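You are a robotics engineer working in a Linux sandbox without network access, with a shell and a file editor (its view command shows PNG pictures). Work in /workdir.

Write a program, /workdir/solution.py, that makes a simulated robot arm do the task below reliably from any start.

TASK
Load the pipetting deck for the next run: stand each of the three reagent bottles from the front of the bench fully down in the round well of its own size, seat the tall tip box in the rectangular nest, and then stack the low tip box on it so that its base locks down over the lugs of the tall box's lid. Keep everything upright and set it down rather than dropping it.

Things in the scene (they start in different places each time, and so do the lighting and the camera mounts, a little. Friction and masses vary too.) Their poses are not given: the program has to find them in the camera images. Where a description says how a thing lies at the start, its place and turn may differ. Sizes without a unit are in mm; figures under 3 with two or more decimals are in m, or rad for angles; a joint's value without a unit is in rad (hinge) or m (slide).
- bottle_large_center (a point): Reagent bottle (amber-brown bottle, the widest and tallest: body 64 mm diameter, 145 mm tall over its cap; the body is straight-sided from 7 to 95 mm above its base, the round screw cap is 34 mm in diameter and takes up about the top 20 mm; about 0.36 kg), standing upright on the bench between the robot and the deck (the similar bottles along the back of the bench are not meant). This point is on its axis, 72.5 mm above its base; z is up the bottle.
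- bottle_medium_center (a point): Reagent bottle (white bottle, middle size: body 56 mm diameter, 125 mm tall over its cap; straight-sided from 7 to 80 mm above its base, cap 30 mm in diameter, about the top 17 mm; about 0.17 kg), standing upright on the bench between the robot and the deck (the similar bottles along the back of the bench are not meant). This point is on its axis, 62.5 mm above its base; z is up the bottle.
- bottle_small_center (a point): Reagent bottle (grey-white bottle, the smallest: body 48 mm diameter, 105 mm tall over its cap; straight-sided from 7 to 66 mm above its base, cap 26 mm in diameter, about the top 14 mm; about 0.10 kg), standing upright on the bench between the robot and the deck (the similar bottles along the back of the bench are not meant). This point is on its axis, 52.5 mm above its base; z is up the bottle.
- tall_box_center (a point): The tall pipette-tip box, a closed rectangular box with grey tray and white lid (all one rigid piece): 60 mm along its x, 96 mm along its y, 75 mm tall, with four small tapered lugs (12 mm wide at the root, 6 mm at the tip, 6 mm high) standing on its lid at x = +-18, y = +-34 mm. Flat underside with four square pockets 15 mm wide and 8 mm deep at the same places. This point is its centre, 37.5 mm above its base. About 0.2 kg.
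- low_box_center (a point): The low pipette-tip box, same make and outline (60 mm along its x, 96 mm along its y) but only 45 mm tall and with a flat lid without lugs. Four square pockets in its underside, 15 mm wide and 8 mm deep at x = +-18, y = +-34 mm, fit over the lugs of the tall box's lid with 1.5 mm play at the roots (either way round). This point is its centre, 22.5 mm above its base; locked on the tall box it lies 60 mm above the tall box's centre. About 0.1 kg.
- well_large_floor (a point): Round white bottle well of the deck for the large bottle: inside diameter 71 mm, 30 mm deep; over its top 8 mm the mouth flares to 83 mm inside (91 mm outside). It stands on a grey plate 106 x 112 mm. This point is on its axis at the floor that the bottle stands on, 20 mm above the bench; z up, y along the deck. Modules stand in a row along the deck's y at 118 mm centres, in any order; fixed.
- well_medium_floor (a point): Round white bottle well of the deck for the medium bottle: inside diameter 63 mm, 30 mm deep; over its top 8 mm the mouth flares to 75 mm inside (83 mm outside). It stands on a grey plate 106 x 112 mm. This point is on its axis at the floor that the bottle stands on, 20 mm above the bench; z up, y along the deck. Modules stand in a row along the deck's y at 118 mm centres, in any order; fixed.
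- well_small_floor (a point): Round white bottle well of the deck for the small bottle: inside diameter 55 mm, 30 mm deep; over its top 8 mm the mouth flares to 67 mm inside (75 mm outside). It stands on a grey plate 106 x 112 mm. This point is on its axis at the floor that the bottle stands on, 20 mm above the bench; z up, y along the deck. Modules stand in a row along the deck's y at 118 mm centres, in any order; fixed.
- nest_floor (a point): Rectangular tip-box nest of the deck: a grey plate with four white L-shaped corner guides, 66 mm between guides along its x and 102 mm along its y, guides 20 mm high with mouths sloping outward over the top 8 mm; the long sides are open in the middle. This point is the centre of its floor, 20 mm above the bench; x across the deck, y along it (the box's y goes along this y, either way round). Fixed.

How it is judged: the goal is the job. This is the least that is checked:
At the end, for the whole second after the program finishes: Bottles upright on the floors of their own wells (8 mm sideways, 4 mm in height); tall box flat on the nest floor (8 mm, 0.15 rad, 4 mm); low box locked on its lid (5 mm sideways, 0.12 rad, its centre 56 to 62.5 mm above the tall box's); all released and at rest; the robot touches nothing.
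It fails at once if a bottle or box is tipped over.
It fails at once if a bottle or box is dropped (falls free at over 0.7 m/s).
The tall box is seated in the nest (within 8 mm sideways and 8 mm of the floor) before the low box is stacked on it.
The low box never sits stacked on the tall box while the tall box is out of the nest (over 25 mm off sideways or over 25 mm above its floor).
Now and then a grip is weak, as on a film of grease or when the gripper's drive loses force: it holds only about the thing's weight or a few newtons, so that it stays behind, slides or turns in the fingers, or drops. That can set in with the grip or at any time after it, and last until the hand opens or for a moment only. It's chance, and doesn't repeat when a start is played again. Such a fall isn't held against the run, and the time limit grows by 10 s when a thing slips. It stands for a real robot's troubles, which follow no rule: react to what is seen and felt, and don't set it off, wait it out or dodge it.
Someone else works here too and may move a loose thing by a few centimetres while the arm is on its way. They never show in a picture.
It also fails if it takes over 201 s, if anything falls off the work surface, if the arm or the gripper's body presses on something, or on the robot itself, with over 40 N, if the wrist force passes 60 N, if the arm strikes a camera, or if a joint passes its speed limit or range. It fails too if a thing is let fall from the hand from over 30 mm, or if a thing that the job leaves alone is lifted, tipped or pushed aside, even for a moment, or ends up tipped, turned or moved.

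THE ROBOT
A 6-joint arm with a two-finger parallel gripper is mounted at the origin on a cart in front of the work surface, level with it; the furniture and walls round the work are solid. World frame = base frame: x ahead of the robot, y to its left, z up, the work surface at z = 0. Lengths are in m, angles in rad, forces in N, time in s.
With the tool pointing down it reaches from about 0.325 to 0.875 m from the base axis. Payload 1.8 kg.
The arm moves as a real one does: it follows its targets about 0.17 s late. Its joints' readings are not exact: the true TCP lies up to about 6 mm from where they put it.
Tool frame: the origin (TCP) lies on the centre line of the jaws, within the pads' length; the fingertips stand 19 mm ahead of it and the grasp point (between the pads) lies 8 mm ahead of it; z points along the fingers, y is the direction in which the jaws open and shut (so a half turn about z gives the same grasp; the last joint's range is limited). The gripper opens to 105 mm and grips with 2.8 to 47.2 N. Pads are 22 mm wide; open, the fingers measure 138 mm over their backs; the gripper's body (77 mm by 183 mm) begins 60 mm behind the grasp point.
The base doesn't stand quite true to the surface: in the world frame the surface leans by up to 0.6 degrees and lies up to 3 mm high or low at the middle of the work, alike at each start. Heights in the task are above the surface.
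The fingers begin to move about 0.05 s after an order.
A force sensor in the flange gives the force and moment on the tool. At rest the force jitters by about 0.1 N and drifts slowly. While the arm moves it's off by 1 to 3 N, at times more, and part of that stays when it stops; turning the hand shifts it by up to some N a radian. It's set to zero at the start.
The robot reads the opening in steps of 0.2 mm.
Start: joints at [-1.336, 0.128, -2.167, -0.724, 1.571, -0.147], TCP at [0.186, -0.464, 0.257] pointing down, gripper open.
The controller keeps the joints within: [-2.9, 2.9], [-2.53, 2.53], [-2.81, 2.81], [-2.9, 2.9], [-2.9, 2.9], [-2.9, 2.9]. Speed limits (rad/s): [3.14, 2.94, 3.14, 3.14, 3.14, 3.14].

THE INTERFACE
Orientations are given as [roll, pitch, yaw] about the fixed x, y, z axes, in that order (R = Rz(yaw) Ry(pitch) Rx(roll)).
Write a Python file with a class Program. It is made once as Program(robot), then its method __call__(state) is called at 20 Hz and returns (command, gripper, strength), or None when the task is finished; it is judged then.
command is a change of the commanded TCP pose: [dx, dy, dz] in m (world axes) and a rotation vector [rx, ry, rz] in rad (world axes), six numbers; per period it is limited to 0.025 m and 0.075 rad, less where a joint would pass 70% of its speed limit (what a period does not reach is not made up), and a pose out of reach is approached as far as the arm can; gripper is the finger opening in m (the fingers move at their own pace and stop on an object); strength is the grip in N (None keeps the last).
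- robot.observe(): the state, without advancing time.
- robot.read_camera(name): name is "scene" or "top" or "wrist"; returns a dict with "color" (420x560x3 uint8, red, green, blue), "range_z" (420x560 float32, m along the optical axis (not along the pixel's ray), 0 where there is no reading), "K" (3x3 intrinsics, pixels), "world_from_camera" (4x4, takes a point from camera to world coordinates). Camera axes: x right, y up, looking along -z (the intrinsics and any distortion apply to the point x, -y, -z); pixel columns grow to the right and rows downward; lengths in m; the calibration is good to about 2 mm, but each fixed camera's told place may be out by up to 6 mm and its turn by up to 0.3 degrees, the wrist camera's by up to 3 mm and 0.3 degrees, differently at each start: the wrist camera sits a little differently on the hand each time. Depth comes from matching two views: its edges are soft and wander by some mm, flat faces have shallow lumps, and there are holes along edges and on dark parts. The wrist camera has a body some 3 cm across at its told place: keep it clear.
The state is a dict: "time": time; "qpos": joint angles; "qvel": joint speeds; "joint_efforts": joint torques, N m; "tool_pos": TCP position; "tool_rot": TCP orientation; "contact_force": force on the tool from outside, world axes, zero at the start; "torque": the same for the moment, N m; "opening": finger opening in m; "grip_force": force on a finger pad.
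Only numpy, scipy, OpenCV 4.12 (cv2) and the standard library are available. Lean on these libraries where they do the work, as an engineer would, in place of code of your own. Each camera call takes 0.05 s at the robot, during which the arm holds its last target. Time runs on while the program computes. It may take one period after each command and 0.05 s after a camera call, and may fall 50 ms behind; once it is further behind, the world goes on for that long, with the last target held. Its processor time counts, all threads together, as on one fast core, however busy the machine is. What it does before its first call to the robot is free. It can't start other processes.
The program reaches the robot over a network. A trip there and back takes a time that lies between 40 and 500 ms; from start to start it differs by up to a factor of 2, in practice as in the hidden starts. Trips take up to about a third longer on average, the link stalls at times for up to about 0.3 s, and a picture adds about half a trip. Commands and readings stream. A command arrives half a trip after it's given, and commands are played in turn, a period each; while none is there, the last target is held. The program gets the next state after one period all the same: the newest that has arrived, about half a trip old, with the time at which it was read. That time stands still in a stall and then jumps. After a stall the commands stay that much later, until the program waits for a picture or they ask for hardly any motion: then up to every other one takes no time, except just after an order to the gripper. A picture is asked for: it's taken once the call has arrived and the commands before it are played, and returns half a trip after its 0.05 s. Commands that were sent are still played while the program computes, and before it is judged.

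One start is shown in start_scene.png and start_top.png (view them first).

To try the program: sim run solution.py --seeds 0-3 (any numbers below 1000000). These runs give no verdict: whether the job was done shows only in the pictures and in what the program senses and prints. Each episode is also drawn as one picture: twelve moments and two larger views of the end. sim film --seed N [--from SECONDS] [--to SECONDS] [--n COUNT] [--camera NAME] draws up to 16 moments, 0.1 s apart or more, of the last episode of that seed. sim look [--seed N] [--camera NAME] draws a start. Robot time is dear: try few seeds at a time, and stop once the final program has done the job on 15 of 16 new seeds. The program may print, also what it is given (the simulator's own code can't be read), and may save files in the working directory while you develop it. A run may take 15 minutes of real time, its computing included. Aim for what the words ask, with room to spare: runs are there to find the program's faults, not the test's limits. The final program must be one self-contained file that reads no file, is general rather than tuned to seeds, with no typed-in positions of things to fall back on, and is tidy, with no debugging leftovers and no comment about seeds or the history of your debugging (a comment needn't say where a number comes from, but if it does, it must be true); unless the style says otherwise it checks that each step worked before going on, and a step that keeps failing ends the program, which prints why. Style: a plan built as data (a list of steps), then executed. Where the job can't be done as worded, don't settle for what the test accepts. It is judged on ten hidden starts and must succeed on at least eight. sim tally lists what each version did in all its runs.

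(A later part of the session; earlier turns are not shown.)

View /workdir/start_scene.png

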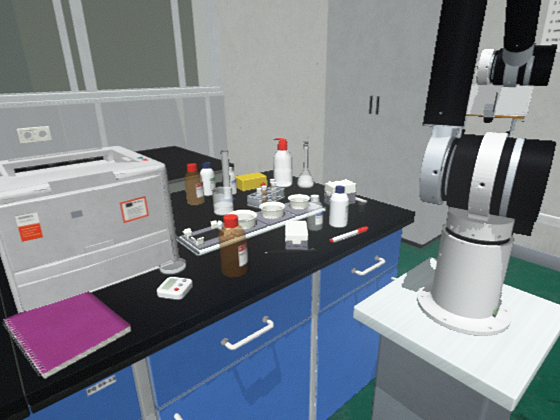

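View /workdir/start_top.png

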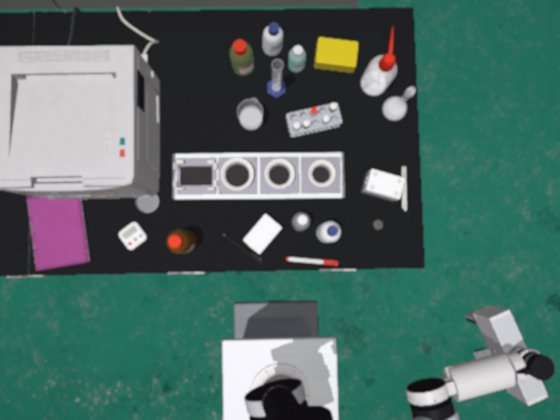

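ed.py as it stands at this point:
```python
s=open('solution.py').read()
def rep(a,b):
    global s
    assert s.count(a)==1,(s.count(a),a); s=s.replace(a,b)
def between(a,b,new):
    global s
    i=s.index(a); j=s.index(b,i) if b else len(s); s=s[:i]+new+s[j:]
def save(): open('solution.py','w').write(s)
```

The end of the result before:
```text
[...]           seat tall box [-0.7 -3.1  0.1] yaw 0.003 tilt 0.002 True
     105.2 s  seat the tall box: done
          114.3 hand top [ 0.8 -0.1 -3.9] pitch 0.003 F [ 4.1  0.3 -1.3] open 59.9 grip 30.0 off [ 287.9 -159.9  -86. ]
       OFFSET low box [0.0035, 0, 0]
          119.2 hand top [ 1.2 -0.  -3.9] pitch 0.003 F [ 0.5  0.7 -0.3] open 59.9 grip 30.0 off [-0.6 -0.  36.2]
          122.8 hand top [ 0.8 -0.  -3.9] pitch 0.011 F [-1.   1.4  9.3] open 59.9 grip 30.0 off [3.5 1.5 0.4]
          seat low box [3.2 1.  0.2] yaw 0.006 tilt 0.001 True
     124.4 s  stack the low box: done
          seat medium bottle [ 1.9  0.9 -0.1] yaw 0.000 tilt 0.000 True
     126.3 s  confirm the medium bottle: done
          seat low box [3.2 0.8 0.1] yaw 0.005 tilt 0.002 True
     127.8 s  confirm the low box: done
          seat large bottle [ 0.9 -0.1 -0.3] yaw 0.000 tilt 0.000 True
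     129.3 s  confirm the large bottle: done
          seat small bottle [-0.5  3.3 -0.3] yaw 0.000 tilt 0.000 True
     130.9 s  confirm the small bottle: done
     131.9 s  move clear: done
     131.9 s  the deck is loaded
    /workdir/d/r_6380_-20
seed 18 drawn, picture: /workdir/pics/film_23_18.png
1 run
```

```bash
cd /workdir; sed -n 1,420p solution.py
```

```bash
cd /workdir; sed -n '420,$p' solution.py; awk 'length>120' solution.py
```

```text
"""Load the pipetting deck: three bottles into their wells, two tip boxes stacked in the nest.

The top camera gives the rough layout, from which the plan (a list of steps) is built. The wrist
camera then measures each place, each thing before it is gripped, its pose in the hand, and the
result. A place and the thing in the hand are measured with the hand turned the same way, so the
error in the camera's mounting cancels. Every action is a generator of one command per period.
"""
import itertools
from dataclasses import dataclass
from functools import cache, cached_property

import cv2
import numpy as np
from scipy import ndimage
from scipy.optimize import least_squares
from scipy.spatial.transform import Rotation

PERIOD = 0.05
UP = np.array([0.0, 0.0, 1.0])
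HOLD = np.zeros(6)

# The hand, in the tool frame (x towards the wrist camera, y along the jaws, z along the fingers).
MAX_OPENING = 0.105
FINGERTIP = 0.019
PAD_HALF_WIDTH = 0.011
FINGER_THICKNESS = 0.0165
BODY_START, BODY_HALF_X, BODY_HALF_Y = -0.052, 0.0385, 0.0915
CAMERA_X, CAMERA_FRONT, CAMERA_HALF = 0.08, -0.115, 0.025
WRIST_RANGE = 2.65
GRIP_FORCE = 30.0

# The deck.
MODULE_PITCH = 0.118
DECK_HALF_WIDTH, DECK_HALF_LENGTH = 0.06, 0.24
FLOOR_HEIGHT = 0.02
WELL_DEPTH = 0.03
RIM_MIDLINE = 0.0055        # from a well's bore to the middle of the top of its rim
GUIDE_HEIGHT = 0.02
GUIDES_SPAN = (0.116, 0.08)
LUG_HEIGHT = 0.006

HOVER = 0.215               # TCP height at which the fingertips pass over a loaded deck
LOWEST_CARRY = 0.03         # clears flat clutter that the top camera may miss
HAND_MARGIN = 0.012
PHASES = np.linspace(0, 1, 80)
TOUCH_FORCE, BUMP_FORCE = 3.5, 10.0
ATTEMPTS = 6

# Height maps cover the bench within the arm's reach.
MAP_ORIGIN, MAP_SHAPE, CELL = np.array([0.28, -0.6]), (170, 300), 0.004


class StepFailed(Exception):
    """A check did not pass; the step may be tried again."""


@dataclass(frozen=True)
class Pose:
    p: np.ndarray
    R: np.ndarray

    def __matmul__(self, other):
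        return Pose(self.p + self.R @ other.p, self.R @ other.R)

    def inverse(self):
        return Pose(-self.R.T @ self.p, self.R.T)

    def to_world(self, points):
        return points @ self.R.T + self.p

    def to_local(self, points):
        return (points - self.p) @ self.R

    def moved(self, offset):
        return Pose(self.p + offset, self.R)

    def at_height(self, z):
        return Pose(np.array([*self.p[:2], z]), self.R)

    @property
    def axis(self):
        return self.R[:, 2]

    @property
    def yaw(self):
        return np.arctan2(self.R[1, 0], self.R[0, 0])


def upright(p, yaw=0.0):
    return Pose(np.array(p, float), Rotation.from_euler("z", yaw).as_matrix())


def pointing_down(p, yaw):
    return Pose(np.array(p, float), Rotation.from_euler("xyz", [np.pi, 0, yaw]).as_matrix())


def tool_pose(state):
    return Pose(np.array(state["tool_pos"]), Rotation.from_euler("xyz", state["tool_rot"]).as_matrix())


def frame(axis, forward):
    """The rotation whose z is `axis` and whose x lies nearest to `forward`."""
    z = axis / np.linalg.norm(axis)
    y = np.cross(z, forward)
    y /= np.linalg.norm(y)
    return np.column_stack([np.cross(y, z), y, z])


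def wrap(angle, period=2 * np.pi):
    return (angle + period / 2) % period - period / 2


def angle_between(a, b):
    return np.arctan2(np.linalg.norm(np.cross(a, b)), a @ b)


def sideways(a, b):
    return np.linalg.norm(a[..., :2] - b[..., :2], axis=-1)


def ring(radius, z):
    turn = np.linspace(0, 2 * np.pi, 32, endpoint=False)
    return np.column_stack([radius * np.cos(turn), radius * np.sin(turn), np.full_like(turn, z)])


def sheet(length, width, z):
    return np.array([[x * length, y * width, z]
                     for x in np.linspace(-0.5, 0.5, 17) for y in np.linspace(-0.5, 0.5, 13)])


@dataclass(eq=False)
class Thing:
    """A bottle or a box. Its pose is that of the middle of its base, x along a box's long side."""
    name: str
    height: float
    width: float
    length: float
    grip_width: float
    grip_depth: float           # how far the fingertips reach below its top
    wall_top: float = 0.0       # bottles only: where the straight side ends
    bore: float = 0.0           # bottles only: inside diameter of its well
    pose: Pose = None

    @property
    def is_bottle(self):
        return self.bore > 0

    @property
    def radius(self):
        return self.width / 2 if self.is_bottle else np.hypot(self.width, self.length) / 2

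    @property
    def top(self):
        return self.pose.p + self.height * self.pose.axis

    def surface(self, pose):
        """Points on its upper surface when it stands at `pose`."""
        if not self.is_bottle:
            return pose.to_world(sheet(self.length, self.width, self.height))
        neck = self.height - self.grip_depth
        return pose.to_world(np.vstack([
            ring(self.grip_width / 4, self.height), ring(self.grip_width / 2, self.height),
            ring((self.width + self.grip_width) / 4, neck - 0.008), ring(self.width / 2, (neck + self.wall_top) / 2)]))


@dataclass(frozen=True)
class Grasp:
    tool: Pose
    opening: float
    clearance: float


@dataclass(frozen=True)
class Step:
    title: str
    action: object
    args: tuple = ()


# ---------------------------------------------------------------------------------- perception

class View:
    """One depth picture as points in the world."""

    def __init__(self, picture, shift=np.zeros(3)):
        K, T = picture["K"], picture["world_from_camera"]
        self.depth = picture["range_z"].astype(np.float32)
        self.eye = T[:3, 3] + shift
        v, u = np.indices(self.depth.shape, dtype=np.float32)
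        rays = np.dstack([(u - K[0, 2]) / K[0, 0], (K[1, 2] - v) / K[1, 1], -np.ones_like(u)])
        self.rays = (rays @ T[:3, :3].T).astype(np.float32)
        self.points = self.unproject(self.depth)
        self.valid = self.depth > 0

    def unproject(self, depth):
        return self.eye.astype(np.float32) + self.rays * depth[..., None]

    def remove_hand(self, tool, opening):
        x, y, z = np.moveaxis(tool.to_local(self.points), -1, 0)
        fingers = ((abs(x) < PAD_HALF_WIDTH + 0.008) & (z < FINGERTIP + 0.006)
                   & (abs(abs(y) - opening / 2 - 0.012) < 0.013))
        self.valid &= ~(fingers | (z < BODY_START + 0.004))

    @cached_property
    def cloud(self):
        """The valid points, without the smear that hangs between near and far surfaces."""
        depth = np.where(self.valid, self.depth, np.nan)
        jump = np.fmax(abs(np.gradient(depth, axis=0)), abs(np.gradient(depth, axis=1)))
        return self.points[jump < 0.02 * depth].astype(float)

    @cached_property
    def level_patches(self):
        """Masks of the smooth patches that face roughly upwards, well above the bench."""
        weight = cv2.GaussianBlur(self.valid.astype(np.float32), (0, 0), 2)
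        smooth = self.unproject(cv2.GaussianBlur(self.depth * self.valid, (0, 0), 2) / np.maximum(weight, 1e-3))
        normal = np.cross(np.gradient(smooth, axis=0), np.gradient(smooth, axis=1))
        level = normal[..., 2] > np.cos(0.6) * np.linalg.norm(normal, axis=-1)
        level &= (weight > 0.3) & (smooth[..., 2] > 0.032)
        level = cv2.morphologyEx(level.astype(np.uint8), cv2.MORPH_OPEN, np.ones((7, 7), np.uint8))
        count, labels, stats, _ = cv2.connectedComponentsWithStats(level, connectivity=4)
        return [(labels == i) & self.valid for i in range(1, count) if stats[i, cv2.CC_STAT_AREA] > 150]

    def faces_near(self, point, reach):
        """The flat, roughly level faces near a point, each as (pose of its middle, length, width)."""
        for patch in self.level_patches:
            seed = self.points[patch].astype(float)
            if len(seed) < 100 or sideways(seed.mean(0), point) > reach:
                continue
            centre, normal = fit_plane(seed)
            near = self.valid & (abs((self.points - centre) @ normal) < 0.0025)
            near = cv2.morphologyEx(near.astype(np.uint8), cv2.MORPH_CLOSE, np.ones((3, 3), np.uint8))
            near = cv2.morphologyEx(near, cv2.MORPH_OPEN, np.ones((5, 5), np.uint8))
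            labels = cv2.connectedComponents(near, connectivity=4)[1]
            label = np.bincount(labels[patch]).argmax()
            if label == 0:
                continue
            rays = self.rays[labels == label]
            points = self.eye + rays * ((centre - self.eye) @ normal / (rays @ normal))[:, None]
            plane = Pose(centre, frame(normal, np.array([1.0, 0, 0])))
            middle, length, width, turn = bounding_rectangle(plane.to_local(points))
            yield plane @ upright([*middle, 0], turn), length, width


def fit_plane(points):
    """A point on, and the upward normal of, the plane that most of the points lie in."""
    points = points[::max(1, len(points) // 4000)]
    kept = points
    for _ in range(5):
        centre = kept.mean(0)
        normal = np.linalg.eigh(np.cov(kept.T))[1][:, 0]
        error = (points - centre) @ normal
        error = abs(error - np.median(error))
        kept = points[error <= 3 * np.median(error)]
    return centre, normal * np.sign(normal[2])


def bounding_rectangle(points):
    """Middle, length, width and direction of the long side of the points' outline in x and y."""
    middle, (a, b), degrees = cv2.minAreaRect((points[:, :2] * 1000).astype(np.float32))
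    return np.array(middle) / 1000, max(a, b) / 1000, min(a, b) / 1000, np.radians(degrees + 90 * (b > a))


def find_thing(view, thing, near, reach, bench, avoid=()):
    """The pose of a standing thing whose top is within `reach` of `near` and not at one of `avoid`."""
    faces = sorted(view.faces_near(near, reach + 0.02), key=lambda face: np.linalg.norm(face[0].p - near))
    for face, length, width in faces:
        too_low = bench.to_local(face.p)[2] < thing.height - 0.006
        if too_low or any(np.linalg.norm(face.p - top) < 0.015 for top in avoid):
            continue
        if thing.is_bottle:
            if thing.grip_width - 0.008 < width and length < thing.grip_width + 0.003:
                # A cap is too small to show a slight tilt.
                axis = bench.axis if angle_between(face.axis, bench.axis) < 0.07 else face.axis
                return Pose(face.p - thing.height * axis, frame(axis, face.R[:, 0]))
        else:
            # Close up, the hand hides the far end of the lid, so measure from the near end.
            hidden = 0.03 if (view.eye - face.p) @ face.axis < 0.15 else 0.008
            if -0.007 < width - thing.width < 0.004 and -hidden < length - thing.length < 0.006:
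                towards_eye = np.sign((view.eye - face.p) @ face.R[:, 0])
                return face @ upright([towards_eye * (length - thing.length) / 2, 0, -thing.height])
    return None


def level_with_plate(view, guess):
    """`guess` brought onto the plate of the module near it, and the points round it in that frame."""
    cloud = view.cloud[sideways(view.cloud, guess.p) < 0.1][::2]
    plate = (abs(guess.to_local(cloud)) < [0.045, 0.045, 0.012]).all(1)
    if plate.sum() < 500:
        raise StepFailed("no module plate in view")
    centre, normal = fit_plane(cloud[plate])
    floor = Pose(guess.p + UP * ((centre - guess.p) @ normal), frame(normal, guess.R[:, 0]))
    return floor, floor.to_local(cloud)


def find_well(view, guess):
    """The floor and the bore of the well near `guess`, or None if no whole rim is there."""
    floor, points = level_with_plate(view, guess)
    tops = points[abs(points[:, 2] - WELL_DEPTH - 0.0005) < 0.0045]
    circle = np.array([0, 0, 0.037])
    for reach in (0.06, 0.052):
        rim = tops[sideways(tops, circle) < reach]
        if len(rim) < 200:
            return None
        circle = least_squares(lambda c: sideways(rim, c) - c[2], circle, loss="soft_l1", f_scale=0.003).x
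    around = np.histogram(np.arctan2(*(rim[:, :2] - circle[:2]).T), 12, (-np.pi, np.pi))[0]
    if around.min() == 0 or sideways(circle, np.zeros(2)) > 0.04:
        return None
    return floor @ upright([*circle[:2], 0]), 2 * (circle[2] - RIM_MIDLINE)


def find_nest(view, guess):
    """The floor of the nest, from the tops of its four guides."""
    floor, points = level_with_plate(view, guess)
    guides = points[(abs(points - UP * GUIDE_HEIGHT) < [0.066, 0.05, 0.004]).all(1), :2]
    if len(guides) > 100:
        low, high = np.percentile(guides, [2, 98], axis=0)
        if np.allclose(high - low, GUIDES_SPAN, atol=0.007):
            return floor @ upright([*(low + high) / 2, 0])
    raise StepFailed("the nest's guides are not seen")


def jaw_offset(view, tool):
    """How far to one side the wrist camera sees the middle between the open pads."""
    x, y, z = tool.to_local(view.cloud).T
    y = y[(abs(x) < PAD_HALF_WIDTH) & (z > -0.032) & (z < 0) & (abs(y) > 0.04)]
    if min((y > 0).sum(), (y < 0).sum()) < 50:
        raise StepFailed("the wrist camera does not show the pads")
    return (np.percentile(y[y > 0], 5) + np.percentile(y[y < 0], 95)) / 2


def cell_of(points):
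    return np.floor((points[..., :2] - MAP_ORIGIN) / CELL).astype(int)


def height_map(points):
    cells = cell_of(points)
    on_map = ((cells >= 0) & (cells < MAP_SHAPE)).all(1)
    heights = np.zeros(MAP_SHAPE, np.float32)
    np.maximum.at(heights, tuple(cells[on_map].T), points[on_map, 2])
    return heights


def map_points(heights, mask):
    return np.column_stack([MAP_ORIGIN + CELL * (np.argwhere(mask) + 0.5), heights[mask]])


def disc(radius):
    return cv2.getStructuringElement(cv2.MORPH_ELLIPSE, (2 * round(radius / CELL) + 1,) * 2)


def bench_heights(picture):
    """The top camera's picture as a map of heights above the bench."""
    view = View({**picture, "range_z": cv2.medianBlur(picture["range_z"], 3)})
    points = view.points[view.valid].astype(float)
    centre, normal = fit_plane(points[(abs(points[:, 2]) < 0.02) & (points[:, 0] > MAP_ORIGIN[0])])
    points[:, 2] = (points - centre) @ normal
    return cv2.morphologyEx(height_map(points), cv2.MORPH_CLOSE, np.ones((2, 2), np.uint8))


def find_deck(heights):
    """The middle of the deck's floor, x along the row towards the robot's right."""
    raised = ((heights > 0.008) & (heights < 0.06)).astype(np.float32)
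    grid = CELL * (np.moveaxis(np.indices((91, 141)), 0, -1) - [45, 70])
    best = (0.0, None)
    for yaw in -np.pi / 2 + np.arange(-0.5, 0.51, 0.02):
        local = abs(grid @ upright(UP, yaw).R[:2, :2]) - [DECK_HALF_LENGTH, DECK_HALF_WIDTH]
        inside, border = local.max(-1) < 0, abs(local.max(-1) - 0.012) < 0.008
        kernel = (inside / inside.sum() - 0.5 * border / border.sum()).astype(np.float32)
        score = cv2.filter2D(raised, -1, kernel, borderType=cv2.BORDER_CONSTANT)
        if score.max() > best[0]:
            best = score.max(), upright([*map_points(score, score == score.max())[0, :2], FLOOR_HEIGHT], yaw)
    if best[0] < 0.7:
        raise StepFailed("the top camera does not show the deck")
    return best[1]


def spot_thing(heights, thing, region):
    """The rough pose of a thing that stands on the bench within `region` of a height map."""
    found = []
    if thing.is_bottle:
        smooth = cv2.medianBlur(heights, 3)
        peaks = region & (smooth == cv2.dilate(smooth, disc(0.036))) & (abs(smooth - thing.height) < 0.01)
        for peak in map_points(smooth, peaks):
            cap = map_points(smooth, abs(smooth - peak[2]) < 0.01)
            cap = cap[sideways(cap, peak) < thing.grip_width]
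            found.append((abs(peak[2] - thing.height), upright([*cap[:, :2].mean(0), 0])))
    else:
        lid = cv2.morphologyEx((abs(heights - thing.height) < 0.011).astype(np.uint8), cv2.MORPH_OPEN, disc(0.014))
        labels, count = ndimage.label(lid * region)
        for i in range(1, count + 1):
            points = map_points(heights, labels == i)[:, :2]
            if len(points) > 100:
                spread, directions = np.linalg.eigh(np.cov(points.T))
                error = abs(np.sqrt(12 * spread) - [thing.width, thing.length]).max()
                if error < 0.02:
                    found.append((error, upright([*points.mean(0), 0], np.arctan2(*directions[::-1, 1]))))
    return min(found, key=lambda item: item[0])[1] if found else None


# ------------------------------------------------------------------------------------ clearance

def hand_clearance(tool, opening, obstacles):
    """The least gap between the hand, come down from above, and the obstacle points."""
    finger_y = (opening + FINGER_THICKNESS) / 2
    parts = np.array([  # x, |y| of the middle, half sizes in x and y, z of the lower face
        [0, finger_y, PAD_HALF_WIDTH, FINGER_THICKNESS / 2, FINGERTIP],
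        [0, 0, BODY_HALF_X, BODY_HALF_Y, BODY_START],
        [CAMERA_X, 0, CAMERA_HALF, CAMERA_HALF, CAMERA_FRONT]])
    x, y, z = tool.to_local(obstacles).T[:, :, None]
    gaps = np.maximum(np.maximum(abs(x - parts[:, 0]) - parts[:, 2], abs(abs(y) - parts[:, 1]) - parts[:, 3]),
                      z - parts[:, 4])
    return gaps.min(initial=1.0)


def wrist_turn(p, yaw):
    """Roughly the last joint's angle when the hand points down at `p`, turned by `yaw`."""
    return wrap(np.arctan2(p[1], p[0]) - 0.15 - yaw)


def choose_grasp(thing, obstacles, liked_yaw):
```

```text
def choose_grasp(thing, obstacles, liked_yaw):
    """The grasp from above with room enough that needs least turning to reach `liked_yaw`."""
    obstacles = obstacles[sideways(obstacles, thing.top) < 0.14]
    if thing.is_bottle:
        yaws, plays, depths = liked_yaw + np.radians(np.arange(0, 360, 15)), (0.036, 0.024), (1.0,)
    else:
        yaws, plays, depths = thing.pose.yaw + np.array([0, np.pi]), (0.032, 0.022, 0.014), (1.0, 0.7)

    def merit(option):
        grasp, play, depth = option
        turn = abs(wrist_turn(grasp.tool.p, grasp.tool.yaw) - wrist_turn(grasp.tool.p, liked_yaw))
        return min(grasp.clearance, 0.012) + 0.1 * play + 0.01 * depth - 0.001 * turn

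    axis = thing.pose.axis if angle_between(thing.pose.axis, UP) > 0.05 else UP
    options = []
    for yaw, play, depth in itertools.product(yaws, plays, depths):
        tool = Pose(thing.top + (FINGERTIP - depth * thing.grip_depth) * axis,
                    frame(-axis, np.array([np.cos(yaw), np.sin(yaw), 0])))
        if abs(wrist_turn(tool.p, yaw)) < WRIST_RANGE:
            opening = thing.grip_width + play
            options.append((Grasp(tool, opening, hand_clearance(tool, opening, obstacles)), play, depth))
    return max(options, key=merit)[0]


def curve(start, bend, end, s):
    return (1 - s) ** 2 * start + 2 * s * (1 - s) * bend + s ** 2 * end


def choose_route(thing, start, end, obstacles):
    """A short, low curve for a carried thing: its bend point, its points, and the heights under them."""
    heights = height_map(obstacles)
    below = cv2.dilate(heights, disc(thing.radius + 0.02))
    nearby = cv2.dilate(heights, disc(thing.radius + 0.045))
    uneven = cv2.dilate(heights, disc(thing.radius + 0.01)) > 0
    offsets = np.array([[x, y, 0] for x in np.arange(-0.21, 0.1, 0.03) for y in np.arange(-0.39, 0.4, 0.03)])
    bends = (start + end) / 2 + offsets
    routes = curve(start, bends[:, None], end, PHASES[:, None])
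    cells = tuple(np.moveaxis(np.clip(cell_of(routes), 0, np.array(MAP_SHAPE) - 1), -1, 0))
    levels = below[cells]
    risk = 2 * uneven[cells] + 250 * np.clip(levels - 0.015, 0, 0.045) + 20 * nearby[cells]
    cost = (sideways(routes[:, 1:], routes[:, :-1]) * (1 + risk[:, 1:])).sum(1) + 15 * levels.max(1)
    # Stay over the bench: not much nearer the robot, nor further to the side, than the two ends.
    low, high = np.minimum(start, end)[:2] - 0.015, np.maximum(start, end)[:2] + 0.015
    low[0] = min(low[0], high[0] - 0.215)
    cost[((routes[..., :2] < low) | (routes[..., :2] > high)).any((1, 2))] = np.inf
    best = cost.argmin()
    return bends[best], routes[best], levels[best]


def glide_over(route, heights):
    """Heights along a route, nowhere below the given ones, that change gently."""
    along = np.r_[0, np.cumsum(sideways(route[1:], route[:-1]))]
    apart = abs(along[:, None] - along)
    ramps = (heights - np.maximum(apart - 0.012, 0)).max(1)
    weights = np.maximum(0.015 - apart, 0)
    return np.maximum(weights @ ramps / weights.sum(1), heights)


# --------------------------------------------------------------------------------------- motion

class Arm:
    """Keeps the commanded pose and turns motions into commands."""

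    def __init__(self, robot):
        self.robot = robot
        self.state = robot.observe()
        self.target = self.tool
        self.opening = MAX_OPENING
        self.held_width = None
        self.jaw_offset = 0.0

    @property
    def tool(self):
        return tool_pose(self.state)

    @property
    def force(self):
        return np.array(self.state["contact_force"])

    @property
    def holding(self):
        return self.held_width is not None and self.state["opening"] > self.held_width - 0.006

    def command(self, pose):
        if self.held_width is not None and not self.holding:
            self.held_width = None
            raise StepFailed("it slipped out of the fingers")
        turn = Rotation.from_matrix(pose.R @ self.target.R.T).as_rotvec()
        step, self.target = np.r_[pose.p - self.target.p, turn], pose
        yield step

    def wait(self, seconds, until=lambda: False):
        end = self.state["time"] + seconds
        while self.state["time"] < end and not until():
            yield from self.command(self.target)

    def settle(self, tolerance=0.001):
        def arrived():
            return np.linalg.norm(self.tool.p - self.target.p) < tolerance and abs(self.state["qvel"]).max() < 0.02

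        yield from self.wait(2.5, arrived)
        if np.linalg.norm(self.tool.p - self.target.p) > 0.008:
            self.target = self.tool
            raise StepFailed("the arm did not reach its target")

    def path(self, goal, bend=None, heights=None):
        """The poses from the present target to `goal`, as a function of 0..1, and the angle turned."""
        start = self.target
        bend = (start.p + goal.p) / 2 if bend is None else bend
        # The hand turns the way that keeps the last joint within its range.
        spin = (wrist_turn(start.p, start.yaw) - wrist_turn(goal.p, goal.yaw)
                + wrap(np.arctan2(goal.p[1], goal.p[0]) - np.arctan2(start.p[1], start.p[0])))
        lean = Rotation.from_matrix((upright(UP, spin).R @ start.R).T @ goal.R).as_rotvec()

        def pose_at(s):
            R = upright(UP, s * spin).R @ start.R @ Rotation.from_rotvec(s * lean).as_matrix()
            pose = Pose(curve(start.p, bend, goal.p, s), R)
            return pose if heights is None else pose.at_height(np.interp(s, PHASES, heights))

        return pose_at, abs(spin) + np.linalg.norm(lean)

    def move(self, goal, speed=0.35, bend=None, heights=None, guarded=False):
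        """Move smoothly to `goal`; a guarded move backs away and fails if the hand meets something."""
        start, resting_force = self.target, self.force
        pose_at, turn = self.path(goal, bend, heights)
        strides = np.linalg.norm(np.diff([pose_at(s).p for s in PHASES], axis=0), axis=1)
        distance = np.r_[0, np.cumsum(strides + 1e-9)]
        duration = max(np.pi / 2 * distance[-1] / speed, np.pi / 2 * turn / 1.2, 2.4 * np.sqrt(distance[-1]))
        periods = int(duration / PERIOD) + 1
        for i in range(1, periods + 1):
            if guarded and self.force[2] - resting_force[2] > BUMP_FORCE:
                yield from self.command(self.tool)
                yield from self.move(start)
                raise StepFailed("the hand met something on the way down")
            covered = distance[-1] * (1 - np.cos(np.pi * i / periods)) / 2
            yield from self.command(pose_at(np.interp(covered, distance, PHASES)))

    def rise(self, z):
        if self.target.p[2] < z:
            yield from self.move(self.target.at_height(z))

    def lower_until_touch(self, lowest):
        """Creep down until something pushes back. Returns that push, or None if nothing did."""
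        samples = []
        for _ in range(4):
            yield from self.command(self.target)
            samples.append(self.force)
        resting_force, last_time = np.mean(samples, axis=0), None
        deadline = self.state["time"] + 3 + (self.target.p[2] - lowest) / 0.005
        while self.state["time"] < deadline and self.tool.p[2] > lowest + 0.001:
            push = self.force - resting_force
            if push[2] > TOUCH_FORCE or np.hypot(*push[:2]) > BUMP_FORCE:
                yield from self.command(self.target.at_height(self.tool.p[2] + 0.0005))
                return push
            # No going on blind while the link stalls, nor far ahead of the arm.
            fresh, last_time = self.state["time"] != last_time, self.state["time"]
            may_go = fresh and self.target.p[2] > max(lowest, self.tool.p[2] - 0.005)
            yield from self.command(self.target.moved(-UP * 0.008 * PERIOD * may_go))
        return None

    def set_fingers(self, opening):
        """Order an opening and wait until the fingers have stopped."""
        self.held_width, self.opening = None, opening
        before, readings = self.state["opening"], {}

        def stopped():
            now, width = self.state["time"], self.state["opening"]
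            readings[now] = width
            earlier = [w for t, w in readings.items() if t < now - 0.14]
            return abs(width - opening) < 0.001 or (
                abs(width - before) > 0.002 and earlier and abs(width - earlier[-1]) < 0.0005)

        yield from self.wait(2.5, stopped)

    def look(self):
        """A wrist picture without the hand in it, and the tool's pose when it was taken."""
        picture = self.robot.read_camera("wrist")
        self.state = self.robot.observe()
        view = View(picture, -self.jaw_offset * self.tool.R[:, 1])
        view.remove_hand(self.tool, self.state["opening"])
        return view


# ------------------------------------------------------------------------------------- the task

class Program:
    def __init__(self, robot):
        self.robot = robot
        self.bottles = [
            Thing("large bottle", 0.145, 0.064, 0.064, 0.034, 0.020, wall_top=0.095, bore=0.071),
            Thing("medium bottle", 0.125, 0.056, 0.056, 0.030, 0.017, wall_top=0.080, bore=0.063),
            Thing("small bottle", 0.105, 0.048, 0.048, 0.026, 0.014, wall_top=0.066, bore=0.055)]
        self.tall_box = Thing("tall box", 0.075, 0.060, 0.096, 0.060, 0.026)
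        self.low_box = Thing("low box", 0.045, 0.060, 0.096, 0.060, 0.024)
        self.things = [*self.bottles, self.tall_box, self.low_box]
        self.deck = None        # its rough pose
        self.bench = None       # the frame of the top camera's height map, as the wrist camera sees it
        self.fixtures = None    # points on everything that stays where it is
        self.places = {}        # where the base of each thing belongs, turned as the hand is there
        self.in_hand = None     # the held thing's pose in the tool frame
        self.stacking_tried = False
        self.arm = Arm(robot)
        self.commands = self.run()

    def __call__(self, state):
        self.arm.state = state
        command = next(self.commands, None)
        return None if command is None else (command, self.arm.opening, GRIP_FORCE)

    def say(self, text):
        print(f"{self.arm.state['time']:6.1f} s  {text}")

    def run(self):
        survey = [Step("read the layout", self.read_layout),
                  Step("measure the deck", self.measure_deck)]
        if (yield from self.execute(survey)) and (yield from self.execute(self.plan_loading())):
            self.say("the deck is loaded")

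    def execute(self, plan):
        for step in plan:
            for attempt in range(1, ATTEMPTS + 1):
                try:
                    yield from step.action(*step.args)
                    self.say(f"{step.title}: done")
                    break
                except StepFailed as reason:
                    self.say(f"{step.title}: try {attempt} failed, {reason}")
            else:
                self.say(f"giving up: could not {step.title}")
                return False
        return True

    def plan_loading(self):
        """Order the things so that the hand has most room: bottles first where that costs none."""
        @cache
        def room(thing, loaded):
            others = [other.surface(self.places[other] if other in loaded else other.pose)
                      for other in self.things if other is not thing]
            return min(choose_grasp(thing, np.vstack(others), self.places[thing].yaw).clearance, 0.012)

        orders = [order for order in itertools.permutations(self.things)
                  if order.index(self.tall_box) < order.index(self.low_box)]
        best = None
        for order in orders:
            worst = min(room(thing, frozenset(order[:i])) for i, thing in enumerate(order))
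            if best is None or worst > best[0] + 0.002:
                best = worst, order
            if worst >= 0.01:
                break
        loading = [Step("stack the low box", self.stack) if thing is self.low_box
                   else Step(f"seat the {thing.name}", self.load, (thing,)) for thing in best[1]]
        on_show = sorted([*self.bottles, self.low_box], key=lambda thing: self.places[thing].p[1])
        checks = [Step(f"confirm the {thing.name}", self.load, (thing,)) for thing in on_show]
        return [*loading, *checks, Step("move clear", self.move_clear)]

    # Surveying

    def read_layout(self):
        yield HOLD
        self.arm.jaw_offset = jaw_offset(View(self.robot.read_camera("wrist")), self.arm.tool)
        heights = bench_heights(self.robot.read_camera("top"))
        self.deck = find_deck(heights)
        cells = map_points(heights, np.ones(MAP_SHAPE, bool))
        along, behind, _ = self.deck.to_local(cells).T
        on_deck = (abs(along) < DECK_HALF_LENGTH) & (abs(behind) < DECK_HALF_WIDTH)
        front = (~on_deck & (behind < DECK_HALF_WIDTH + 0.03)).reshape(MAP_SHAPE)
        fixed = (cells[:, 2] > 0.009) & (sideways(cells, self.arm.tool.p) > 0.16)
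        beside = np.zeros_like(fixed)
        for thing in self.things:
            thing.pose = spot_thing(heights, thing, front)
            if thing.pose is None:
                raise StepFailed(f"the top camera does not show the {thing.name}")
            fixed &= on_deck | ~self.covers(thing, cells, 0.016)
            beside |= self.covers(thing, cells, 0.04)
        # Thin slivers beside a thing are only the smear of its edges.
        solid = ndimage.binary_opening(fixed.reshape(MAP_SHAPE), np.ones((4, 4))).ravel()
        self.fixtures = cells[fixed & (solid | ~beside)]

    @staticmethod
    def covers(thing, points, margin):
        x, y, _ = thing.pose.to_local(points).T
        if thing.is_bottle:
            return np.hypot(x, y) < thing.radius + margin
        return (abs(x) < thing.length / 2 + margin) & (abs(y) < thing.width / 2 + margin)

    def measure_deck(self):
        """Look down into each module; the wells give the line of the row, and so the nest's place."""
        wells, others, shift = {}, {}, np.zeros(3)
        for slot in MODULE_PITCH * np.array([1.5, 0.5, -0.5, -1.5]):
            guess = (self.deck @ upright([slot, 0, 0])).moved(shift)
            yield from self.travel(pointing_down([*guess.p[:2], HOVER - 0.02], guess.yaw))
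            view = self.arm.look()
            well = find_well(view, guess)
            if well is None:
                others[slot] = view
            else:
                floor, bore = well
                wells[min(self.bottles, key=lambda bottle: abs(bottle.bore - bore))] = slot, floor
                shift = shift + floor.p - guess.p
        if len(wells) != 3 or len(others) != 1:
            raise StepFailed("the deck does not show three wells of different sizes")
        slots, floors = zip(*wells.values())
        along, middle = np.polyfit(slots, [floor.p for floor in floors], 1)
        if abs(np.linalg.norm(along) - 1) > 0.03:
            raise StepFailed("the wells are not spaced as they should be")
        turn = frame(np.mean([floor.axis for floor in floors], axis=0), along)
        self.places = {bottle: Pose(floor.p, turn) for bottle, (_, floor) in wells.items()}
        slot, view = others.popitem()
        self.places[self.tall_box] = Pose(find_nest(view, Pose(middle + slot * along, turn)).p, turn)
        self.places[self.low_box] = self.places[self.tall_box] @ upright(UP * self.tall_box.height)
        # Bring what the top camera saw into line with the wrist camera.
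        lean = frame(turn[:, 2], np.array([1.0, 0, 0]))
        self.bench = Pose(middle - lean @ self.deck.p, lean)
        rims = [self.places[bottle].to_world(ring(bottle.bore / 2 + 0.01, WELL_DEPTH)) for bottle in self.bottles]
        guides = self.places[self.tall_box].to_world(sheet(*GUIDES_SPAN, GUIDE_HEIGHT))
        self.fixtures = np.vstack([self.bench.to_world(self.fixtures), *rims, guides])
        for thing in self.things:
            thing.pose = self.bench @ thing.pose

    def obstacles(self, but):
        return np.vstack([self.fixtures, *(other.surface(other.pose) for other in self.things if other is not but)])

    def sight(self, view, thing, reach):
        avoid = [other.top for other in self.things if other is not thing]
        return find_thing(view, thing, thing.top, reach, self.bench, avoid)

    def observe(self, thing, reach):
        """Measure a thing from where the hand is."""
        pose = self.sight(self.arm.look(), thing, reach)
        if pose is None:
            raise StepFailed(f"the wrist camera does not show the {thing.name} standing")
        thing.pose = pose

    def track_others(self, view, but):
        """Update the things still on the bench, any of which may have been moved."""
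        waiting = [thing for thing in self.things if thing is not but and not self.is_seated(thing)]
        if not waiting:
            return
        heights = bench_heights(self.robot.read_camera("top"))
        cells = self.bench.to_world(map_points(heights, np.ones(MAP_SHAPE, bool)))
        for thing in waiting:
            pose = self.sight(view, thing, 0.04)
            if pose is None or abs(pose.p[2] - thing.pose.p[2]) > 0.01:
                region = (sideways(cells, thing.pose.p) < thing.radius + 0.04).reshape(MAP_SHAPE)
                pose = spot_thing(heights, thing, region)
                pose = pose and self.bench @ pose
            thing.pose = pose or thing.pose

    # Moving about

    def safe_heights(self, goal, bend, lowest, obstacles):
        """The least TCP heights, from `lowest` up, at which the hand has room along its way to `goal`."""
        pose_at, _ = self.arm.path(goal, bend)
        heights = np.zeros(len(PHASES)) + lowest
        obstacles = obstacles[obstacles[:, 2] > heights.min() - FINGERTIP - HAND_MARGIN]
        opening = max(self.arm.state["opening"], self.arm.opening)
        for i, pose in enumerate(map(pose_at, PHASES)):
            near = obstacles[sideways(obstacles, pose.p) < 0.14]
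            while hand_clearance(pose.at_height(heights[i]), opening, near) < HAND_MARGIN:
                heights[i] += 0.005
        return heights

    def travel(self, goal):
        """Take the empty hand up, across and down to `goal`, or as near above it as there is room."""
        heights = self.safe_heights(goal, None, goal.p[2], self.obstacles(None))
        yield from self.arm.rise(heights.max())
        yield from self.arm.move(goal.at_height(heights.max()))
        yield from self.arm.move(goal.at_height(heights[-1]))
        yield from self.arm.settle(0.003)

    def move_clear(self):
        yield from self.arm.rise(HOVER + 0.04)
        yield from self.arm.settle(0.003)

    # Loading

    def stack(self):
        """Load the low box. An earlier try may have shifted the tall one: if it shows, check it first."""
        if self.stacking_tried and sideways(self.low_box.pose.p, self.tall_box.pose.p) > 0.12:
            yield from self.load(self.tall_box)
        self.stacking_tried = True
        yield from self.load(self.low_box)

    def load(self, thing):
        """Look at the thing and, unless it is there already, put it in its place."""
        yield from self.find(thing)
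        if not self.is_seated(thing):
            yield from self.approach(thing)
            yield from self.transfer(thing)
            self.observe(thing, 0.03)
            if not self.is_seated(thing):
                raise StepFailed("it is not seated")
        if thing is self.tall_box:
            lid = thing.pose @ upright(UP * thing.height)
            forward = lid.R[:, 0] * np.sign(lid.R[:, 0] @ self.places[thing].R[:, 0])
            self.places[self.low_box] = Pose(lid.p, frame(lid.axis, forward))

    def is_seated(self, thing):
        place = self.places[thing]
        offset = place.to_local(thing.pose.p)
        turn = 0.0 if thing.is_bottle else abs(wrap(thing.pose.yaw - place.yaw, np.pi))
        slack = 0.004 if thing is self.low_box else 0.006
        return (np.hypot(*offset[:2]) < slack and abs(offset[2]) < slack / 2 and turn < 0.08
                and angle_between(thing.pose.axis, place.axis) < 0.04)

    def find(self, thing):
        """Go above where the thing was last seen and measure it."""
        if self.arm.holding:
            raise StepFailed("the hand could not set down what it holds")
        yield from self.arm.rise(HOVER)
        self.arm.opening = MAX_OPENING
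        yaw = choose_grasp(thing, self.obstacles(thing), self.places[thing].yaw).tool.yaw
        for aside, higher in ((0, 0), (0.07, 0.06), (-0.07, 0.06)):
            yield from self.travel(pointing_down(thing.top * [1, 1, 0] + [0, aside, HOVER + higher], yaw))
            view = self.arm.look()
            pose = self.sight(view, thing, 0.15)
            if pose is not None:
                thing.pose = pose
                self.track_others(view, thing)
                return
        raise StepFailed("it is not standing near where it was last seen; it may have fallen over")

    def approach(self, thing):
        """Bring the open fingers down round the thing, looking again on the way in case it moves."""
        for _ in range(4):
            aimed_at = thing.pose
            grasp = choose_grasp(thing, self.obstacles(thing), self.places[thing].yaw)
            if grasp.clearance < 0.002:
                raise StepFailed("there is no room for the hand")
            above = grasp.tool @ upright(-UP * (thing.grip_depth + 0.02))
            self.arm.opening = grasp.opening
            if sideways(above.p, self.arm.target.p) > 0.015 or abs(wrap(above.yaw - self.arm.target.yaw)) > 0.15:
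                yield from self.travel(above.at_height(HOVER))
            yield from self.arm.move(above, speed=0.2)
            yield from self.arm.settle(0.003)
            self.observe(thing, 0.1)
            if self.has_moved(thing, aimed_at):
                continue
            aimed_at = thing.pose
            grasp = choose_grasp(thing, self.obstacles(thing), grasp.tool.yaw)
            self.arm.opening = grasp.opening
            yield from self.arm.move(grasp.tool, speed=0.06, guarded=True)
            yield from self.arm.settle()
            self.observe(thing, 0.06)
            if not self.has_moved(thing, aimed_at):
                return
            yield from self.arm.move(above, speed=0.15)
        raise StepFailed("it does not stay put")

    @staticmethod
    def has_moved(thing, before):
        turn = 0.0 if thing.is_bottle else abs(wrap(thing.pose.yaw - before.yaw, np.pi))
        return sideways(thing.top, before.to_world(UP * thing.height)) > 0.004 or turn > 0.06

    def transfer(self, thing):
        """Grip the thing and seat it. If that goes wrong while it is held, put it back where it stood."""
        origin, opening = thing.pose, self.arm.opening
        yield from self.arm.set_fingers(0.0)
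        if abs(self.arm.state["opening"] - thing.grip_width) > 0.005:
            yield from self.arm.set_fingers(opening)
            raise StepFailed("the fingers did not close on it")
        self.arm.held_width = self.arm.state["opening"]
        self.in_hand = self.arm.tool.inverse() @ Pose(origin.p, frame(origin.axis, self.arm.tool.R[:, 0]))
        origin = self.arm.tool @ self.in_hand
        place, entry = self.places[thing], self.entry_height(thing)
        try:
            yield from self.lift(thing)
            yield from self.carry(thing, place, entry)
            yield from self.set_down(thing, place)
        except StepFailed:
            thing.pose = self.arm.tool @ self.in_hand
            if self.arm.holding:
                yield from self.put_back(thing, origin)
            else:
                self.arm.held_width = None
            raise
        yield from self.release(thing)

    def entry_height(self, thing):
        """How far above its place the thing's base first comes level with what guides it in."""
        return WELL_DEPTH if thing.is_bottle else GUIDE_HEIGHT if thing is self.tall_box else LUG_HEIGHT

    def measure_in_hand(self, thing):
        """Measure the thing's pose in the tool frame. The pads hold it square to themselves."""
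        view = self.arm.look()
        tool = self.arm.tool
        expected = tool @ self.in_hand
        pose = find_thing(view, thing, expected.to_world(UP * thing.height), 0.03, self.bench)
        if pose is None:
            raise StepFailed("it is not seen in the hand")
        jaws = tool.R[:, 1]
        axis = pose.axis - (pose.axis @ jaws) * jaws
        thing.pose = Pose(pose.p + thing.height * (pose.axis - axis), frame(axis, tool.R[:, 0]))
        self.in_hand = tool.inverse() @ thing.pose

    def lift(self, thing):
        """Lift the thing just clear and check that it has come along."""
        gripped = self.in_hand
        yield from self.arm.move(self.arm.target.moved(UP * 0.008), speed=0.04)
        yield from self.arm.settle(0.003)
        self.measure_in_hand(thing)
        if abs(self.in_hand.p[2] - gripped.p[2]) > 0.003:
            raise StepFailed("it slides in the fingers")
        if self.arm.state["grip_force"] < 0.8 * GRIP_FORCE:
            raise StepFailed("the grip is weak")

    def tool_for(self, place):
        """The tool pose that puts the held thing at `place`, leaning only to right a clear tilt."""
        turn = pointing_down(UP, place.yaw).R
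        if angle_between(turn @ self.in_hand.axis, place.axis) > 0.03:
            return place @ self.in_hand.inverse()
        return Pose(place.p - turn @ self.in_hand.p, turn)

    def carry(self, thing, place, entry):
        """Take the held thing to above `place`.

        It goes low, so that a fall is short, but higher above everything than the fingers reach
        down it, so that if it slides it leaves the fingers before it can be dragged into something.
        """
        obstacles = self.obstacles(thing)
        bend, route, below = choose_route(thing, thing.pose.p, place.p, obstacles)
        below[-1] = max(below[-1], place.p[2] + entry)
        levels = np.maximum(below + thing.grip_depth + 0.005, LOWEST_CARRY)
        levels[0] = max(levels[0], thing.pose.p[2])
        goal = self.tool_for(place)
        heights = glide_over(route, self.safe_heights(goal, bend, levels + goal.p[2] - place.p[2], obstacles))
        yield from self.arm.move(self.arm.target.at_height(heights[0]), speed=0.15)
        yield from self.arm.move(goal, speed=0.2, bend=bend, heights=heights)
        yield from self.arm.settle(0.003)

    def set_down(self, thing, place):
        """Lower the thing until it stands in its place, easing it off whatever it catches on."""
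        nudge = np.zeros(3)
        self.measure_in_hand(thing)
        for attempt in range(4):
            seat = self.tool_for(place.moved(nudge))
            yield from self.arm.move(seat.at_height(self.arm.target.p[2]), speed=0.03)
            yield from self.arm.settle(0.0015)
            if attempt == 0:
                yield from self.arm.move(seat.moved(UP * 0.007), speed=0.045, guarded=True)
                yield from self.arm.settle(0.0025)
            push = yield from self.arm.lower_until_touch(seat.p[2] - 0.004)
            self.measure_in_hand(thing)
            gap = place.to_local(thing.pose.p)[2]
            if gap < 0.0025:
                return
            self.say(f"the {thing.name} stopped {gap * 1000:.1f} mm short")
            if push is not None and np.hypot(*push[:2]) > 1:
                nudge += 0.0015 * np.array([*push[:2], 0]) / np.hypot(*push[:2])
            yield from self.arm.move(self.arm.target.moved(UP * 0.006), speed=0.03)
        raise StepFailed("it does not go down into its place")

    def put_back(self, thing, origin):
        if sideways(thing.pose.p, origin.p) > 0.02:
            yield from self.carry(thing, origin, 0.01)
        if thing.pose.p[2] > origin.p[2] + 0.002:
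            yield from self.arm.lower_until_touch(self.tool_for(origin).p[2] - 0.002)
        thing.pose = origin
        yield from self.release(thing)

    def release(self, thing):
        yield from self.arm.set_fingers(thing.grip_width + 0.024)
        yield from self.arm.move(self.arm.target @ upright(-UP * (thing.grip_depth + 0.03)), speed=0.15)
        yield from self.arm.settle(0.004)
```

```bash
cd /workdir; python3 - <<'E'
from ed import *
rep('''            self.observe(thing, 0.1)
            if self.has_moved(thing, aimed_at):
                continue
            aimed_at = thing.pose
            grasp = choose_grasp(thing, self.obstacles(thing), grasp.tool.yaw)
            self.arm.opening = grasp.opening
            yield from self.arm.move(grasp.tool, speed=0.06, guarded=True)
''','''            self.observe(thing, 0.1)
            if thing.has_left(aimed_at):
                continue
            shift, turn = thing.change_since(aimed_at)
            aimed_at = thing.pose
            goal = Pose(grasp.tool.p + shift, upright(UP, turn).R @ grasp.tool.R)
            yield from self.arm.move(goal, speed=0.06, guarded=True)
''')
rep("if not self.has_moved(thing, aimed_at):","if not thing.has_left(aimed_at):")
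between("    @staticmethod\n    def has_moved","    def transfer","")
between("    @staticmethod\n    def covers","    def measure_deck","")
rep("self.covers(thing, cells, 0.016)","thing.covers(cells, 0.016)"); rep("self.covers(thing, cells, 0.04)","thing.covers(cells, 0.04)")
rep('''    def surface(self, pose):''','''    def change_since(self, pose):
        """How far its top lies from where it would at `pose`, and how far it is turned from there."""
        turn = 0.0 if self.is_bottle else wrap(self.pose.yaw - pose.yaw, np.pi)
        return self.top - pose.to_world(UP * self.height), turn

    def has_left(self, pose):
        shift, turn = self.change_since(pose)
        return np.linalg.norm(shift) > 0.004 or abs(turn) > 0.06

    def covers(self, points, margin):
        x, y, _ = self.pose.to_local(points).T
        if self.is_bottle:
            return np.hypot(x, y) < self.radius + margin
        return (abs(x) < self.length / 2 + margin) & (abs(y) < self.width / 2 + margin)

    def surface(self, pose):''')
rep('''        turn = 0.0 if thing.is_bottle else abs(wrap(thing.pose.yaw - place.yaw, np.pi))
''','''        _, turn = thing.change_since(place)
''')
rep("and turn < 0.08","and abs(turn) < 0.08")
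rep('"""A wrist picture without the hand in it, and the tool\'s pose when it was taken."""','"""Take a wrist picture, bring the state up to date, and return the view without the hand in it."""')
rep("    action: object\n","    action: Callable\n"); rep("import itertools\n","import itertools\nfrom collections.abc import Callable\n")
rep('''    def hand_placeholder''' if False else '''the hand, come down from above, and the obstacle points."""''','''the hand, come down from above, and the obstacle points."""''')
rep("PHASES = np.linspace(0, 1, 80)\n","PHASES = np.linspace(0, 1, 80)  # where along a path it is checked\n")
save()
E
cat > lay.py <<'E'

_Q=Program
class Program(_Q):
    def run(s):
        try: yield from s.read_layout()
        except StepFailed as e: print('RES FAIL',e); return
        H=cv2.medianBlur(bench_heights(s.robot.read_camera('top')),3)
        o='RES deck %.2f %.2f %.2f jaw %.1f |'%(*s.deck.p[:2],s.deck.yaw+np.pi/2,s.arm.jaw_offset*1000)
        for t in s.things:
            i,j=cell_of(t.pose.p); ob=np.vstack([s.fixtures]+[u.surface(u.pose) for u in s.things if u is not t and (t.is_bottle or not u.is_bottle)])
            g=choose_grasp(t,ob,s.deck.yaw)
            o+=' (%.2f %5.2f dh%3.0f c%3.0f o%.0f)'%(*t.pose.p[:2],(H[i-1:i+2,j-1:j+2].max()-t.height)*1000,g.clearance*1000,(g.opening-t.grip_width)*1000)
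        print(o)
E
cat solution.py lay.py > laydev.py; sim run laydev.py --seeds 20-49 | grep -E "RES|Error|stopped"
```

```text
    RES deck 0.63 -0.03 0.02 jaw 0.1 | (0.47  0.20 dh -1 c 47 o36) (0.51  0.11 dh -1 c 34 o36) (0.43 -0.01 dh -1 c 62 o36) (0.41 -0.30 dh  1 c 22 o32) (0.53 -0.37 dh  3 c 34 o32)
    RES deck 0.63 0.06 -0.08 jaw -0.1 | (0.48 -0.12 dh  2 c 80 o36) (0.44  0.17 dh  2 c 88 o36) (0.49  0.32 dh -2 c 17 o36) (0.53 -0.37 dh  1 c 79 o32) (0.46 -0.00 dh  5 c 35 o32)
    RES deck 0.64 -0.03 0.02 jaw 0.2 | (0.41 -0.34 dh  1 c1000 o36) (0.50  0.26 dh -1 c 36 o36) (0.44 -0.16 dh -0 c 39 o36) (0.47 -0.06 dh  2 c 38 o32) (0.41  0.14 dh  1 c1000 o32)
    RES deck 0.65 -0.02 -0.08 jaw 0.1 | (0.47  0.29 dh  1 c 20 o36) (0.47 -0.18 dh -1 c 74 o36) (0.46  0.13 dh -2 c 74 o36) (0.46 -0.31 dh  2 c 44 o32) (0.47 -0.00 dh  1 c 50 o32)
    RES deck 0.63 -0.10 0.00 jaw -2.2 | (0.50 -0.10 dh  1 c 61 o36) (0.44 -0.20 dh -2 c 45 o36) (0.46 -0.29 dh -2 c 37 o36) (0.41  0.22 dh  1 c 33 o32) (0.55  0.23 dh -2 c 22 o32)
    RES deck 0.63 -0.06 -0.02 jaw -1.8 | (0.45 -0.32 dh  1 c 76 o36) (0.44  0.13 dh  2 c 70 o36) (0.45  0.31 dh -2 c 23 o36) (0.45 -0.18 dh  4 c 38 o32) (0.44 -0.01 dh  6 c 20 o32)
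    RES deck 0.62 -0.15 0.04 jaw -0.6 | (0.49 -0.13 dh  2 c 84 o36) (0.47  0.02 dh -3 c 66 o36) (0.48 -0.30 dh  2 c 59 o36) (0.56  0.25 dh  1 c  1 o32) (0.45  0.42 dh -1 c  4 o32)
    RES deck 0.63 0.04 -0.04 jaw 1.7 | (0.51  0.22 dh -0 c 42 o36) (0.48 -0.14 dh  1 c 64 o36) (0.40  0.19 dh -0 c 17 o36) (0.49 -0.02 dh  3 c 26 o32) (0.42 -0.35 dh  4 c 83 o32)
    RES deck 0.65 0.01 -0.08 jaw -1.3 | (0.46  0.31 dh  0 c 16 o36) (0.45  0.15 dh -1 c 72 o36) (0.45 -0.16 dh -1 c 74 o36) (0.45 -0.31 dh  1 c 45 o32) (0.47  0.01 dh  3 c 43 o32)
    RES deck 0.62 0.02 -0.04 jaw 0.2 | (0.44 -0.12 dh -0 c 50 o36) (0.47  0.29 dh  1 c 18 o36) (0.50  0.15 dh -0 c 50 o36) (0.45 -0.01 dh  2 c 36 o32) (0.50 -0.32 dh -2 c 42 o32)
    RES deck 0.63 0.04 0.02 jaw 0.1 | (0.44  0.15 dh  2 c 71 o36) (0.47  0.27 dh -2 c 22 o36) (0.51 -0.01 dh  0 c 50 o36) (0.45 -0.34 dh  5 c 95 o32) (0.46 -0.15 dh  4 c 59 o32)
    RES deck 0.65 -0.11 -0.02 jaw 2.0 | (0.49 -0.33 dh -0 c 81 o36) (0.55  0.19 dh -1 c 54 o36) (0.50  0.28 dh  1 c 24 o36) (0.49 -0.13 dh  3 c 31 o32) (0.50  0.09 dh  3 c 27 o32)
    RES deck 0.63 -0.04 -0.04 jaw -0.4 | (0.47  0.18 dh -1 c 70 o36) (0.44 -0.03 dh  2 c 74 o36) (0.43 -0.15 dh  2 c 62 o36) (0.45  0.31 dh  4 c 21 o32) (0.48 -0.34 dh  1 c 46 o32)
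    RES deck 0.64 0.03 -0.04 jaw -0.1 | (0.42 -0.35 dh  0 c 50 o36) (0.46  0.10 dh -2 c 55 o36) (0.42  0.19 dh  1 c 37 o36) (0.52 -0.27 dh  1 c 31 o32) (0.44  0.30 dh  2 c 14 o22)
    RES deck 0.62 -0.06 0.02 jaw -1.2 | (0.49 -0.12 dh  1 c 71 o36) (0.47 -0.00 dh  1 c 58 o36) (0.40 -0.36 dh -2 c1000 o36) (0.46  0.16 dh  4 c 37 o32) (0.46  0.28 dh  3 c 16 o32)
    RES deck 0.63 -0.06 0.10 jaw 0.6 | (0.44 -0.14 dh -1 c 58 o36) (0.42 -0.36 dh -3 c 80 o36) (0.47  0.34 dh  1 c 25 o36) (0.46 -0.02 dh  3 c 38 o32) (0.46  0.17 dh  1 c 30 o32)
    RES deck 0.63 -0.07 -0.02 jaw 1.1 | (0.50  0.24 dh  0 c 46 o36) (0.51  0.04 dh -1 c 66 o36) (0.39  0.32 dh  0 c 23 o36) (0.48 -0.35 dh  3 c 35 o32) (0.47 -0.20 dh  1 c 26 o32)
    RES deck 0.65 0.00 0.04 jaw -0.7 | (0.52  0.19 dh  2 c 71 o36) (0.52  0.08 dh -0 c 55 o36) (0.43 -0.26 dh -3 c 22 o36) (0.51 -0.34 dh  2 c 54 o32) (0.46 -0.00 dh  3 c 25 o32)
    RES deck 0.64 0.00 0.04 jaw 0.5 | (0.42  0.21 dh  1 c 31 o36) (0.52  0.26 dh -1 c 26 o36) (0.48 -0.05 dh  1 c 46 o36) (0.46 -0.35 dh  3 c 62 o32) (0.50 -0.15 dh -1 c 35 o32)
    RES deck 0.64 -0.02 -0.04 jaw 1.3 | (0.45 -0.33 dh  4 c 94 o36) (0.44  0.20 dh  2 c 60 o36) (0.57  0.28 dh  0 c 16 o36) (0.50 -0.04 dh  2 c 28 o32) (0.47 -0.17 dh  3 c 13 o22)
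    RES deck 0.65 0.03 -0.08 jaw -2.1 | (0.50 -0.02 dh  2 c 82 o36) (0.57 -0.36 dh  1 c 79 o36) (0.45 -0.13 dh  3 c 52 o36) (0.48  0.24 dh  3 c 22 o32) (0.40  0.40 dh  1 c 36 o32)
    RES deck 0.62 -0.00 0.06 jaw -0.1 | (0.44 -0.13 dh  0 c 65 o36) (0.45 -0.02 dh  2 c 48 o36) (0.39  0.21 dh  1 c 16 o36) (0.48  0.21 dh -1 c 25 o32) (0.41 -0.33 dh  1 c 59 o32)
    RES deck 0.63 -0.10 0.04 jaw -1.3 | (0.49 -0.19 dh  1 c 90 o36) (0.47  0.20 dh -2 c 63 o36) (0.44 -0.36 dh -1 c 62 o36) (0.45  0.05 dh  1 c 52 o32) (0.54  0.23 dh  5 c 27 o32)
    RES deck 0.63 -0.05 0.06 jaw -0.1 | (0.42  0.20 dh -0 c 35 o36) (0.52  0.27 dh -2 c 23 o36) (0.41 -0.32 dh -4 c 93 o36) (0.45 -0.01 dh  2 c 38 o32) (0.47 -0.15 dh  5 c 17 o32)
    RES deck 0.64 -0.04 0.10 jaw -2.0 | (0.45 -0.32 dh  2 c 93 o36) (0.47  0.29 dh -1 c 19 o36) (0.48 -0.17 dh -1 c 71 o36) (0.46  0.14 dh  3 c 37 o32) (0.46 -0.02 dh  4 c 32 o32)
    RES deck 0.65 0.03 0.06 jaw -0.3 | (0.47 -0.36 dh  0 c 94 o36) (0.53 -0.07 dh  2 c 49 o36) (0.51  0.15 dh -0 c 49 o36) (0.46 -0.19 dh  0 c 37 o32) (0.44  0.31 dh  3 c 26 o32)
    RES deck 0.65 -0.05 0.02 jaw -0.2 | (0.46  0.27 dh  3 c 27 o36) (0.46 -0.19 dh -2 c 93 o36) (0.45  0.14 dh -1 c 62 o36) (0.45  0.01 dh  3 c 39 o32) (0.49 -0.34 dh  3 c 58 o32)
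    RES deck 0.64 -0.09 -0.08 jaw -0.6 | (0.50 -0.27 dh  1 c 17 o36) (0.42 -0.23 dh  3 c 15 o36) (0.42  0.12 dh -0 c 64 o36) (0.50 -0.01 dh  2 c 32 o32) (0.42  0.28 dh  1 c 73 o32)
    RES deck 0.62 -0.07 0.04 jaw -1.8 | (0.45 -0.05 dh  1 c 67 o36) (0.48 -0.34 dh  1 c 67 o36) (0.48 -0.15 dh -1 c 45 o36) (0.45  0.15 dh  2 c 36 o32) (0.46  0.29 dh  3 c 19 o32)
    RES deck 0.64 -0.01 0.02 jaw 1.0 | (0.47 -0.16 dh  0 c 83 o36) (0.46  0.29 dh  2 c 19 o36) (0.46  0.14 dh -1 c 71 o36) (0.45 -0.33 dh  1 c 50 o32) (0.45 -0.01 dh  2 c 33 o32)
```

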